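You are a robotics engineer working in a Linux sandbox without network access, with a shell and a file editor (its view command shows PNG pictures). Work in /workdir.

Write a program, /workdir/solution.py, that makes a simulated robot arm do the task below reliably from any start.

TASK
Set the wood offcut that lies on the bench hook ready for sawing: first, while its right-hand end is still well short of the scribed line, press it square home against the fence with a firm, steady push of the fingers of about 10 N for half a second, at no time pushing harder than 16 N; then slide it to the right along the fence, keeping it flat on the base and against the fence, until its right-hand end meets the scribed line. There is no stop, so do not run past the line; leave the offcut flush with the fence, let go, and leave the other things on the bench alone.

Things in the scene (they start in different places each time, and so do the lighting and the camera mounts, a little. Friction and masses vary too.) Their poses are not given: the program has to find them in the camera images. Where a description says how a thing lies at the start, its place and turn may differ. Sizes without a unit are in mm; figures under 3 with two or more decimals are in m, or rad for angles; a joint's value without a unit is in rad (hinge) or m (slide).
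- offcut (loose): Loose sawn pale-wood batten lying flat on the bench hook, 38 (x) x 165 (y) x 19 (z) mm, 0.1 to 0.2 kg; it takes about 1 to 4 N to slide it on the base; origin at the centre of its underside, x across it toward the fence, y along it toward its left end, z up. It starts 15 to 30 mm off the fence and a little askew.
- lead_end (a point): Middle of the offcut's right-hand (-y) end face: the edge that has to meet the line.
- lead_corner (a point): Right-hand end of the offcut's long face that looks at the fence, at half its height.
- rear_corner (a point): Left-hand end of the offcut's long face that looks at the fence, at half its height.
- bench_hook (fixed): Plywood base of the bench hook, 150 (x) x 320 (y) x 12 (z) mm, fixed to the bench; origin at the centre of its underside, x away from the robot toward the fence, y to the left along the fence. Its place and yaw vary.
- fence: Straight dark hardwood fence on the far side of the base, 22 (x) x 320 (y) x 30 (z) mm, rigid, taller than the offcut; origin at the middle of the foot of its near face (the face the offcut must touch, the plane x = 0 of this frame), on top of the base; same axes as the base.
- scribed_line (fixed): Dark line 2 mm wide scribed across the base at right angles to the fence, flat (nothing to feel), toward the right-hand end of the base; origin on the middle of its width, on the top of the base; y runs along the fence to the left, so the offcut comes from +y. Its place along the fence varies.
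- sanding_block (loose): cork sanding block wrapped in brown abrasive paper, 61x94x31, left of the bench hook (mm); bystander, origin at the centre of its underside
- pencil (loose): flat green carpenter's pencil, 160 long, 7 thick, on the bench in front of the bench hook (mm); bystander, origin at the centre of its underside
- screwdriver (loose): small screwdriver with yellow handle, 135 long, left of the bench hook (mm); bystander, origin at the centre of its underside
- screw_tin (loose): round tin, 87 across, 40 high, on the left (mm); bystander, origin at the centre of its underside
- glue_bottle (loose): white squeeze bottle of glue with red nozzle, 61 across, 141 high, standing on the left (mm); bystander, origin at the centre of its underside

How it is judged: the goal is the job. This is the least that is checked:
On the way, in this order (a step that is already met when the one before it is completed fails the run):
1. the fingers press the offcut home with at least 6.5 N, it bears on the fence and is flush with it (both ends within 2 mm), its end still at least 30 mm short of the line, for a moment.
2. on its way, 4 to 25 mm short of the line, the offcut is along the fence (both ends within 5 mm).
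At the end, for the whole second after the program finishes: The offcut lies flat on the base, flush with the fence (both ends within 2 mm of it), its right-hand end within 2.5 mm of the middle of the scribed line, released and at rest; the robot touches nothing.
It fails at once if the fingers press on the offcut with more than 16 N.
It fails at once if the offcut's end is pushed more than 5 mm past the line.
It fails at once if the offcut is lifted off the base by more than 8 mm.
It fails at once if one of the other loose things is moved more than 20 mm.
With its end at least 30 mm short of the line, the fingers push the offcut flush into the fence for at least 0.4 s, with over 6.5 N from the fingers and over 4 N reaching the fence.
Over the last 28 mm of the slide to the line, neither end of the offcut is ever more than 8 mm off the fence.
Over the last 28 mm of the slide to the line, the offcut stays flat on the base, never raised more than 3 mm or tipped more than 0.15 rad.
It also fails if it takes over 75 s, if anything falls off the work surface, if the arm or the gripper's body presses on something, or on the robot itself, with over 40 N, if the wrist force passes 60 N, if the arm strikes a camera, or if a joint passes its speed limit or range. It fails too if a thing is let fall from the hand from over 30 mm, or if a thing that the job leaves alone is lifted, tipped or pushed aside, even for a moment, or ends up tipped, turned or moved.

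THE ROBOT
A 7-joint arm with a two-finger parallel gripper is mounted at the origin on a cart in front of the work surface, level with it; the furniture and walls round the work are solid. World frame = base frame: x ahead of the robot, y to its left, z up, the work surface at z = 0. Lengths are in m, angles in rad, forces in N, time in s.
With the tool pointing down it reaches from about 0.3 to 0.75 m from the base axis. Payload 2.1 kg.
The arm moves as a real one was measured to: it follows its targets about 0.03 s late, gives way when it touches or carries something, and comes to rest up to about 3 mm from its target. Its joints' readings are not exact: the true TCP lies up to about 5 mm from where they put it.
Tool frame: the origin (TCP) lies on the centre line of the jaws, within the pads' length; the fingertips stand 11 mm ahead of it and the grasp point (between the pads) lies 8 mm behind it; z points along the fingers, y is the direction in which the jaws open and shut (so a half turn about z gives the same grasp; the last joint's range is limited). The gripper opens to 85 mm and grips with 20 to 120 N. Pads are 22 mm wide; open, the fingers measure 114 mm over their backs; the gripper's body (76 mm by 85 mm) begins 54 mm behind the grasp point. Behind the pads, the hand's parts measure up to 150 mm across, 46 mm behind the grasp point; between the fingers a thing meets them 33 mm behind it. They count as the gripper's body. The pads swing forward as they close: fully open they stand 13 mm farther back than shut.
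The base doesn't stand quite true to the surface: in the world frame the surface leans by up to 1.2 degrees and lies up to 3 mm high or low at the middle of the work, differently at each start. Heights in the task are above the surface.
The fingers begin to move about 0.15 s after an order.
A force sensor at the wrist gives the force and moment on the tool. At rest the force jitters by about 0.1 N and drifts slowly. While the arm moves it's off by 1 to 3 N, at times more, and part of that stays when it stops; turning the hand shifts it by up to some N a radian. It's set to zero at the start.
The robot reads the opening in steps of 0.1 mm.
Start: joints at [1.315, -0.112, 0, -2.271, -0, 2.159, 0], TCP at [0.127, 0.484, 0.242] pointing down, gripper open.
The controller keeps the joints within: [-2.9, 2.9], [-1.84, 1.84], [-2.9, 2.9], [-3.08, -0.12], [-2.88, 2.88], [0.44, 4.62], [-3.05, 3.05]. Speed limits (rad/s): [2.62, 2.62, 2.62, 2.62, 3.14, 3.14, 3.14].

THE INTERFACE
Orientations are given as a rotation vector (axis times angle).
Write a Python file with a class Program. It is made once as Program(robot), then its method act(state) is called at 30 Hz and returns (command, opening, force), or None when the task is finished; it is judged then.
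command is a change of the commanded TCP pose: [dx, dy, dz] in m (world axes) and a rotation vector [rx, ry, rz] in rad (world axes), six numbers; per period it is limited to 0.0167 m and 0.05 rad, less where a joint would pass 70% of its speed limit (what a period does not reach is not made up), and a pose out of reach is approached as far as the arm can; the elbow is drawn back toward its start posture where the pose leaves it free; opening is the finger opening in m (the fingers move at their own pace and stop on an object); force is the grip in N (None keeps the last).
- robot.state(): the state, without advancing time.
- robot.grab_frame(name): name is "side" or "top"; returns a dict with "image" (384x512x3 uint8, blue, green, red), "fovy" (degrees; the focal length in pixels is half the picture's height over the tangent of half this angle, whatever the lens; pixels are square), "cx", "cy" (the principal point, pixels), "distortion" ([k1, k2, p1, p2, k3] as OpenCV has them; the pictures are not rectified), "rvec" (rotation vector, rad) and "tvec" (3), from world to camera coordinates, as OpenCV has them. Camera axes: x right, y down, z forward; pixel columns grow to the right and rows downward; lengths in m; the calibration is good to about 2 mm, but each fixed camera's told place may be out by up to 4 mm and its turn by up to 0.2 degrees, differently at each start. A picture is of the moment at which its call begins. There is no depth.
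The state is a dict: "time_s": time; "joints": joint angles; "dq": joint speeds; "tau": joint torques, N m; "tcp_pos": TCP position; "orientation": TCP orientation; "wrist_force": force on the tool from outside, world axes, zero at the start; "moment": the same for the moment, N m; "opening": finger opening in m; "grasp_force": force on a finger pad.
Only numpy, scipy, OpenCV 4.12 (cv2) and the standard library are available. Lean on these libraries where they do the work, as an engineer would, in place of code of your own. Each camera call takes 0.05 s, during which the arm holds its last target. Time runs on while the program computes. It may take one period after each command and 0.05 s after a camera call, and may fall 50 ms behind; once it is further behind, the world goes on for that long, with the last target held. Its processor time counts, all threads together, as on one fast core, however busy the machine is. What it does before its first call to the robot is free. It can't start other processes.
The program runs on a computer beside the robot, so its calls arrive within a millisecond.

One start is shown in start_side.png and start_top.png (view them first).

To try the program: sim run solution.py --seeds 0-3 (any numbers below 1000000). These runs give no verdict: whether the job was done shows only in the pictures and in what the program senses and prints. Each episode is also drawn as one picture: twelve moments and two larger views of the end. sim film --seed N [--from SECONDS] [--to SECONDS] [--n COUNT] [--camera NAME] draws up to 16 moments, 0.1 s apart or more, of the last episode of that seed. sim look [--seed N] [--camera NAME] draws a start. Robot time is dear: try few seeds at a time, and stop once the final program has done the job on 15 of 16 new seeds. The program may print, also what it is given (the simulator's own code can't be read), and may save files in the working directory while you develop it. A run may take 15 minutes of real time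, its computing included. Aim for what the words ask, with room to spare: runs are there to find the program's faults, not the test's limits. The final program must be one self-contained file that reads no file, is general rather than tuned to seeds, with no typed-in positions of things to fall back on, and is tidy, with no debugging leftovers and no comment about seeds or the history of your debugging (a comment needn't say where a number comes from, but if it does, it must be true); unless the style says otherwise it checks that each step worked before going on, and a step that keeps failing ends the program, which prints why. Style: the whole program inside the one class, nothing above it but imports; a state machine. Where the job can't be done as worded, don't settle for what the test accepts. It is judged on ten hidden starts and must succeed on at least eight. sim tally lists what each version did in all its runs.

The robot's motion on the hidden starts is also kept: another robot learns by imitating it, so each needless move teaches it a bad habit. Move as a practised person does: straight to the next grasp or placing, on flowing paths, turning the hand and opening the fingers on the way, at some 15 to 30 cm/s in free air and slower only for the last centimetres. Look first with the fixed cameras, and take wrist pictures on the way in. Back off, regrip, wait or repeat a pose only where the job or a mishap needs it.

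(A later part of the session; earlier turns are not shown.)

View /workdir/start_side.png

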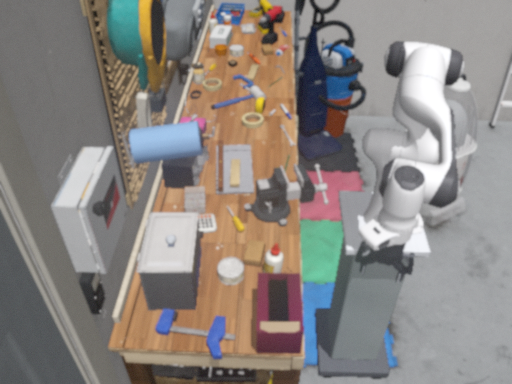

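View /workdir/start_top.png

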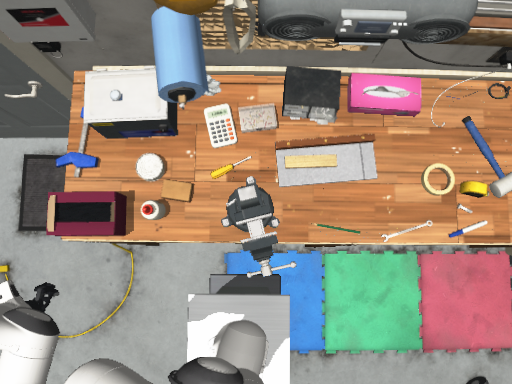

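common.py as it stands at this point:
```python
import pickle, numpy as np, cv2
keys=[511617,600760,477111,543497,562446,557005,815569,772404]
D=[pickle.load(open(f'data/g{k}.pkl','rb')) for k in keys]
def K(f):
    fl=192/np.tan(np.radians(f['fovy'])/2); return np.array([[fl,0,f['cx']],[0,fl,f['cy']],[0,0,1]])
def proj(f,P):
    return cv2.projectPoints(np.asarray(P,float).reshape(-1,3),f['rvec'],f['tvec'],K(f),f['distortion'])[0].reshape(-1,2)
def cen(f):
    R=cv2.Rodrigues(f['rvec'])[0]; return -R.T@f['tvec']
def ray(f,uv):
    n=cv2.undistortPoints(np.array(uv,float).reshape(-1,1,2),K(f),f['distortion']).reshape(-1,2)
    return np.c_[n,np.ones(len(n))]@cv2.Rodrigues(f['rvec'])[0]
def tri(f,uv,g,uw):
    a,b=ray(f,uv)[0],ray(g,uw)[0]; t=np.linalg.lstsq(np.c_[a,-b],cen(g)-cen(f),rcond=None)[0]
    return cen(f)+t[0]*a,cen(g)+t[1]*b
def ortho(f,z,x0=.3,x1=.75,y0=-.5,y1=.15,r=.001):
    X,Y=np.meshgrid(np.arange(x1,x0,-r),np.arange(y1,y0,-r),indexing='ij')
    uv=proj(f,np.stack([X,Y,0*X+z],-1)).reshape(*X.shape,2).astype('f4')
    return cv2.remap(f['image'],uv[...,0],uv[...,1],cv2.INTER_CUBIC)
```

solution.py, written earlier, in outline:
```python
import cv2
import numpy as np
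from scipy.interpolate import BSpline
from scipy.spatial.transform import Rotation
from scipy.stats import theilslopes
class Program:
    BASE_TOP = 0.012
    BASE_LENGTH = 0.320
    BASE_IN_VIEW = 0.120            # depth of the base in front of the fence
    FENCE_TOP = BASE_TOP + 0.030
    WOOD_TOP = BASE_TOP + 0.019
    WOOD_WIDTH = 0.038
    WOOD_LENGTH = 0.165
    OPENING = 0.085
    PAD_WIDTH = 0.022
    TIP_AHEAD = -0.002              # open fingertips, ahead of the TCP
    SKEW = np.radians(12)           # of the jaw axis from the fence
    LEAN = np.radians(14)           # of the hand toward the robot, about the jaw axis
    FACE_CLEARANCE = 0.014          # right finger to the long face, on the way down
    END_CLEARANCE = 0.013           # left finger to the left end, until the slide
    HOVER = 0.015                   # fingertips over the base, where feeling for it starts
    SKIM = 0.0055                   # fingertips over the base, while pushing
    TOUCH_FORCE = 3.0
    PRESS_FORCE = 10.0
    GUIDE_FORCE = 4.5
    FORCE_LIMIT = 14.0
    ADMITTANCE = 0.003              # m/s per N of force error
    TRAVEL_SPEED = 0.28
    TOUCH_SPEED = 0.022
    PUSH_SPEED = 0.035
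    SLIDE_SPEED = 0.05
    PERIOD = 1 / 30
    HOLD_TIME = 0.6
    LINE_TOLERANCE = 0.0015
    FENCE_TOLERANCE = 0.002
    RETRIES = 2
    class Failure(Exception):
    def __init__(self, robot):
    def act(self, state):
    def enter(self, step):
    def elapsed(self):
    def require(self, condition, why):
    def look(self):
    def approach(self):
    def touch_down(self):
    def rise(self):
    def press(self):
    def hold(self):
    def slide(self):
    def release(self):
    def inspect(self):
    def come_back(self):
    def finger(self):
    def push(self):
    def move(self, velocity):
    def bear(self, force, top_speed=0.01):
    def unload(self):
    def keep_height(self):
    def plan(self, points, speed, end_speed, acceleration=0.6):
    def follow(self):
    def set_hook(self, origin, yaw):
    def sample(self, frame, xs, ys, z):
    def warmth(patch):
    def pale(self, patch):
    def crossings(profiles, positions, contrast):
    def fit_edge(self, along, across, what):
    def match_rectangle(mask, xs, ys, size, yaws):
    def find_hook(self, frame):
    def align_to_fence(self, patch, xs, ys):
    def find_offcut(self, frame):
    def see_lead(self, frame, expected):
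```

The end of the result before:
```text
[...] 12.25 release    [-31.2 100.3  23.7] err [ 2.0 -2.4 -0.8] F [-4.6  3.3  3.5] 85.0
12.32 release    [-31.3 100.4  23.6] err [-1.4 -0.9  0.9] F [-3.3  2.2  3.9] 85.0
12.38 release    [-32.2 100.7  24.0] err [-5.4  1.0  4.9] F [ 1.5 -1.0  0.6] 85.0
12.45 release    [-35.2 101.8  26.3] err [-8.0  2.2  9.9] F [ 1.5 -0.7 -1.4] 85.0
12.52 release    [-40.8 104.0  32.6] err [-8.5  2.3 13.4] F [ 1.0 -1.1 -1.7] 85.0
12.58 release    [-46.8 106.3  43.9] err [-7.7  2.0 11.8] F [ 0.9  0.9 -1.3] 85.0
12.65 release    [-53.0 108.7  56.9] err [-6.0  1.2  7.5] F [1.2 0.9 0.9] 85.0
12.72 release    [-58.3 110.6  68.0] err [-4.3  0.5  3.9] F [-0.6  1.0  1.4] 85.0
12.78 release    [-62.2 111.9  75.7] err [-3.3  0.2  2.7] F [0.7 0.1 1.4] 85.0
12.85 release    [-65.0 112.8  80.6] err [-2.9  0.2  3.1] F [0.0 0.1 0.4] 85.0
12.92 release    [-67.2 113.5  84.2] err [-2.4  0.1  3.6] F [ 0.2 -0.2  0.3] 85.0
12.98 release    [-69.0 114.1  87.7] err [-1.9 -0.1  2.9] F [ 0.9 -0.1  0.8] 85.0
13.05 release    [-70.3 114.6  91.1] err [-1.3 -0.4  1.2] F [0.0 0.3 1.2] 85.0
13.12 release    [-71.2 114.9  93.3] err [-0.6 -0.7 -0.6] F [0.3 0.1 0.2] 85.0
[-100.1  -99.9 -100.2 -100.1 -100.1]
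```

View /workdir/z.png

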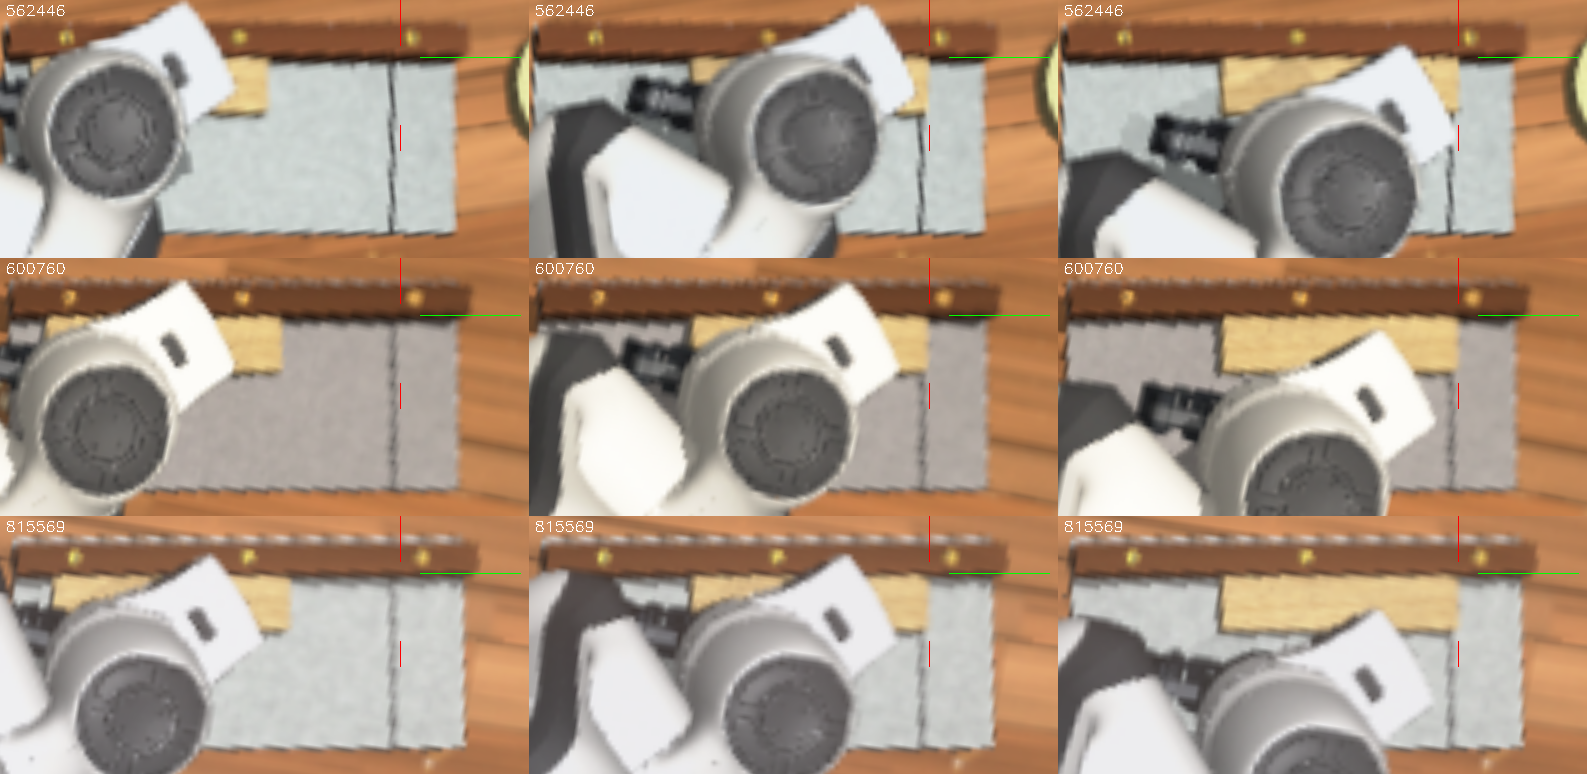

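```bash
cd /workdir; cat > prof.py <<'E'
import pickle,sys,numpy as np,cv2
from solution import Program
from common import cen
np.set_printoptions(precision=0,suppress=True,linewidth=250,formatter={'float':lambda x:'%3d'%x})
o=[]
for k in sys.argv[1:]:
    d=pickle.load(open(f'data/r{k}.pkl','rb')); p=Program(None); f0=d['frames'][0][3]; p.find_hook(f0); f=d['frames'][-1][3]
    c=p.axes.T@(cen(f)-p.origin); print(k,'parallax',round(-c[0]/c[2],3))
    xs=np.arange(.030,-.0151,-.001); print('x   ',np.round(xs*1e3))
    for nm,ff,ys in(('0 R',f0,np.arange(.005,.16,.002)),('e R',f,np.arange(.11,.16,.001))):
        a=np.median(p.sample(ff,xs,ys,.031),axis=1); print(nm,'',a[:,2]); print('  W ',a[:,2]-a[:,0])
    u=cv2.projectPoints((p.origin+p.axes@[0,.08,.03])[None],f['rvec'],f['tvec'],np.array([[429.2,0,f['cx']],[0,429.2,f['cy']],[0,0,1]]),f['distortion'])[0].ravel().astype(int)
    o.append(cv2.resize(f['image'][u[1]-18:u[1]+22,u[0]-40:u[0]+40],None,fx=10,fy=10,interpolation=cv2.INTER_NEAREST))
cv2.imwrite('z.png',np.vstack([np.hstack(o[:2]),np.hstack(o[2:4])]))
E
python3 prof.py 511617 562446 600760 815569; python3 -c "
import pickle,numpy as np
np.set_printoptions(precision=2,suppress=True,linewidth=250)
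d=pickle.load(open('data/r815569.pkl','rb'))
for i,(n,st,c) in enumerate(d['log']):
  if abs(st['dq']).max()>1.0 or (i<130 and i%10==0): print(round(st['time_s'],2),n,st['joints'],st['dq'],1e3*(c-st['tcp_pos']))
"
```

View /workdir/z.png

```text
511617 parallax 0.235
x    [ 30  29  28  27  26  25  24  23  22  21  20  19  18  17  16  15  14  13  12  11  10   9   8   7   6   5   4   3   2   1   0  -1  -2  -3  -4  -5  -6  -7  -8  -9 -10 -11 -12 -13 -14 -15]
0 R  [209 208 206 199 189 177 165 154 144 137 133 131 130 130 130 129 128 128 127 127 126 126 126 126 126 119 110  99  87  78  71  68  77  98 125 151 169 180 188 191 194 195 196 198 201 208]
  W  [119 118 116 112 106 100  94  88  83  79  77  76  76  75  75  75  75  75  75  74  74  74  74  74  74  69  63  57  49  43  39  33  25  20  12   6   2   0  -1  -2  -2  -1   0   4  11  25]
e R  [191 193 192 185 176 166 154 143 134 127 123 121 121 120 120 120 120 119 118 118 117 117 117 117 118 113 103  93  94 110 142 171 194 211 221 225 226 227 227 227 228 228 228 228 230 231]
  W  [109 110 109 104  99  94  88  82  78  75  72  71  71  71  71  71  71  71  70  70  70  69  69  70  70  66  60  54  52  54  63  71  76  82  84  86  86  87  87  86  85  84  84  83  84  85]
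562446 parallax 0.227
x    [ 30  29  28  27  26  25  24  23  22  21  20  19  18  17  16  15  14  13  12  11  10   9   8   7   6   5   4   3   2   1   0  -1  -2  -3  -4  -5  -6  -7  -8  -9 -10 -11 -12 -13 -14 -15]
0 R  [220 221 218 211 201 189 176 164 154 148 146 145 146 147 149 151 152 153 154 154 154 154 155 156 152 141 127 111  94  77  66  63  69  89 117 150 181 204 213 221 226 227 228 228 228 228]
  W  [127 128 126 121 116 109 103  96  92  89  88  87  87  89  90  91  91  92  92  92  93  92  93  94  91  84  76  67  57  47  38  28  22  13   8   3   0  -2  -3  -2  -2  -2  -2  -2  -2  -2]
e R  [192 193 190 184 176 164 153 141 133 128 124 123 123 124 126 127 128 129 130 130 130 131 132 133 132 122 110 101  98 121 147 170 192 215 222 227 230 231 228 225 221 218 218 217 218 219]
  W  [114 115 112 110 105  98  91  85  81  78  75  75  75  75  76  77  77  77  78  79  79  79  80  81  81  75  67  60  56  61  67  71  76  86  89  91  92  91  88  87  87  86  86  86  87  87]
600760 parallax 0.169
x    [ 30  29  28  27  26  25  24  23  22  21  20  19  18  17  16  15  14  13  12  11  10   9   8   7   6   5   4   3   2   1   0  -1  -2  -3  -4  -5  -6  -7  -8  -9 -10 -11 -12 -13 -14 -15]
0 R  [181 178 176 173 168 161 153 142 132 124 118 113 111 111 111 112 113 114 115 116 117 117 117 117 117 115 109 100  89  76  66  60  62  68  79  96 117 139 158 169 177 182 183 184 185 185]
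  W  [109 106 102  93  83  75  67  61  57  57  59  63  66  67  67  67  68  69  70  70  71  71  72  71  71  70  66  61  54  46  38  30  23  17  12  10  11  12  13  14  14  15  15  15  15  15]
e R  [197 195 191 184 176 164 151 138 127 118 112 109 108 107 107 108 109 109 110 112 112 113 114 114 114 114 108  97  89  93 112 147 178 205 216 224 227 228 228 228 229 229 230 230 230 231]
  W  [114 113 108 101  89  78  70  64  60  59  62  62  65  66  66  66  66  66  67  68  68  68  69  69  69  70  66  59  52  50  56  68  79  88  92  94  95  95  96  95  94  94  93  93  93  93]
815569 parallax 0.126
x    [ 30  29  28  27  26  25  24  23  22  21  20  19  18  17  16  15  14  13  12  11  10   9   8   7   6   5   4   3   2   1   0  -1  -2  -3  -4  -5  -6  -7  -8  -9 -10 -11 -12 -13 -14 -15]
0 R  [207 202 196 193 192 187 181 171 162 153 144 137 133 132 132 133 134 135 135 136 137 137 138 139 140 140 140 135 124 111 101  97  99 106 118 129 137 145 161 177 193 199 204 208 210 211]
  W  [111 107  98  81  66  52  42  38  40  46  53  59  66  69  70  71  71  72  72  73  73  73  74  74  75  75  75  71  64  55  46  39  29  21  14   8   6   6   5   3   3   2   2   2   2   2]
e R  [208 202 191 187 186 181 175 166 158 150 141 135 131 129 129 129 130 132 132 133 134 134 135 135 135 136 136 133 122 116 120 132 162 189 213 221 226 228 228 229 229 230 230 230 230 231]
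  W  [112 106  95  79  67  53  41  38  40  46  52  58  64  67  68  69  70  70  70  71  71  72  72  72  72  72  72  70  63  56  54  56  65  72  81  81  83  83  84  83  82  82  81  81  80  81]
0.0 look [ 1.31 -0.11 -0.   -2.27 -0.    2.16 -0.  ] [ 0. -0. -0.  0.  0. -0.  0.] [0. 0. 0.]
0.43 approach [ 1.3  -0.18 -0.02 -2.35 -0.01  2.17 -0.01] [-0.14 -0.48 -0.12 -0.51 -0.06  0.06 -0.04] [  5.36 -14.9   -0.65]
0.77 approach [ 1.22 -0.39 -0.08 -2.56 -0.05  2.18 -0.02] [-0.31 -0.67 -0.17 -0.62 -0.17  0.02 -0.01] [  5.95 -16.59  -1.5 ]
1.1 approach [ 1.08 -0.6  -0.13 -2.74 -0.11  2.18 -0.02] [-0.5  -0.63 -0.17 -0.48 -0.22 -0.06  0.  ] [  5.97 -17.7   -0.99]
1.43 approach [ 0.89 -0.79 -0.19 -2.87 -0.19  2.16 -0.02] [-0.63 -0.49 -0.25 -0.3  -0.28 -0.07 -0.07] [  6.62 -17.77  -1.23]
1.77 approach [ 0.67 -0.91 -0.3  -2.93 -0.3   2.15 -0.05] [-0.64 -0.18 -0.36 -0.08 -0.33  0.   -0.11] [  7.1  -17.29  -1.38]
2.1 approach [ 0.47 -0.91 -0.43 -2.93 -0.4   2.19 -0.09] [-0.53  0.17 -0.41  0.11 -0.28  0.22 -0.11] [  8.96 -17.25  -1.32]
2.43 approach [ 0.33 -0.79 -0.56 -2.85 -0.46  2.29 -0.13] [-0.33  0.49 -0.37  0.31 -0.03  0.34 -0.17] [  8.54 -17.57  -1.27]
2.77 approach [ 0.25 -0.59 -0.67 -2.73 -0.41  2.41 -0.21] [-0.14  0.67 -0.3   0.46  0.35  0.32 -0.36] [  8.78 -16.97  -0.95]
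3.1 approach [ 0.26 -0.35 -0.8  -2.57 -0.23  2.52 -0.38] [ 0.25  0.96 -0.54  0.21  0.85  0.65 -0.69] [  6.26  -5.61 -20.78]
3.13 approach [ 0.27 -0.31 -0.82 -2.57 -0.2   2.54 -0.4 ] [ 0.3   1.   -0.51  0.04  0.91  0.81 -0.67] [  5.05  -1.97 -22.21]
3.17 approach [ 0.28 -0.28 -0.83 -2.57 -0.17  2.57 -0.42] [ 0.33  1.02 -0.44 -0.11  0.95  0.92 -0.63] [  3.99   0.88 -22.02]
3.2 approach [ 0.29 -0.25 -0.84 -2.57 -0.13  2.6  -0.44] [ 0.34  1.   -0.34 -0.23  1.    1.01 -0.59] [  3.22   2.29 -20.82]
3.23 approach [ 0.3  -0.21 -0.85 -2.58 -0.1   2.64 -0.46] [ 0.37  0.95 -0.26 -0.31  1.07  1.05 -0.58] [  2.8    1.97 -19.21]
3.27 approach [ 0.31 -0.18 -0.86 -2.59 -0.06  2.67 -0.48] [ 0.42  0.9  -0.23 -0.34  1.2   1.04 -0.65] [  2.62   0.46 -17.48]
3.3 approach [ 0.33 -0.15 -0.87 -2.6  -0.02  2.71 -0.5 ] [ 0.48  0.87 -0.25 -0.32  1.38  0.99 -0.81] [  2.61  -1.52 -15.96]
3.33 approach [ 0.35 -0.12 -0.88 -2.61  0.03  2.74 -0.54] [ 0.52  0.86 -0.26 -0.25  1.63  0.89 -1.04] [  2.72  -3.18 -14.85]
3.37 approach [ 0.36 -0.1  -0.89 -2.62  0.09  2.77 -0.57] [ 0.61  0.88 -0.34 -0.16  1.9   0.76 -1.3 ] [  2.99  -4.1  -14.14]
3.4 approach [ 0.39 -0.07 -0.9  -2.62  0.16  2.79 -0.62] [ 0.65  0.9  -0.37 -0.06  2.12  0.61 -1.53] [  3.37  -4.1  -13.82]
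3.43 approach [ 0.41 -0.04 -0.91 -2.62  0.23  2.81 -0.68] [ 0.56  0.91 -0.27  0.03  2.24  0.45 -1.66] [  3.76  -3.44 -13.98]
3.47 approach [ 0.42 -0.01 -0.92 -2.62  0.31  2.82 -0.73] [ 0.38  0.88 -0.06  0.1   2.27  0.31 -1.7 ] [  4.01  -2.59 -14.62]
3.5 approach [ 0.43  0.02 -0.92 -2.62  0.38  2.83 -0.79] [ 0.2   0.85  0.13  0.16  2.25  0.18 -1.69] [  3.97  -1.99 -15.6 ]
3.53 approach [ 0.43  0.05 -0.91 -2.61  0.46  2.83 -0.85] [-0.02  0.82  0.36  0.21  2.22  0.09 -1.66] [  3.57  -1.75 -16.72]
3.57 approach [ 0.43  0.08 -0.89 -2.6   0.53  2.83 -0.9 ] [-0.3   0.8   0.65  0.24  2.16  0.06 -1.62] [  2.76  -1.97 -17.67]
3.6 approach [ 0.41  0.1  -0.86 -2.6   0.6   2.84 -0.95] [-0.61  0.77  0.96  0.26  2.01  0.07 -1.5 ] [  1.7   -2.55 -18.06]
3.63 approach [ 0.39  0.13 -0.83 -2.59  0.66  2.84 -1.  ] [-0.8   0.73  1.12  0.25  1.78  0.1  -1.33] [  0.73  -3.17 -17.71]
3.67 approach [ 0.36  0.15 -0.79 -2.58  0.72  2.84 -1.04] [-0.87  0.68  1.13  0.23  1.52  0.13 -1.15] [  0.25  -3.54 -16.66]
3.7 approach [ 0.33  0.17 -0.75 -2.57  0.76  2.85 -1.08] [-0.86  0.61  1.06  0.2   1.29  0.15 -0.99] [  0.35  -3.58 -15.19]
3.73 approach [ 0.3   0.19 -0.72 -2.57  0.8   2.85 -1.11] [-0.81  0.53  0.97  0.17  1.1   0.16 -0.87] [  0.88  -3.39 -13.64]
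3.77 approach [ 0.28  0.21 -0.69 -2.56  0.84  2.86 -1.14] [-0.76  0.44  0.87  0.15  0.95  0.15 -0.78] [  1.54  -3.05 -12.34]
4.1 approach [ 0.1   0.28 -0.49 -2.52  1.    2.89 -1.28] [-0.34  0.09  0.37  0.04  0.12  0.1  -0.12] [ 1.09 -2.19 -7.25]
```

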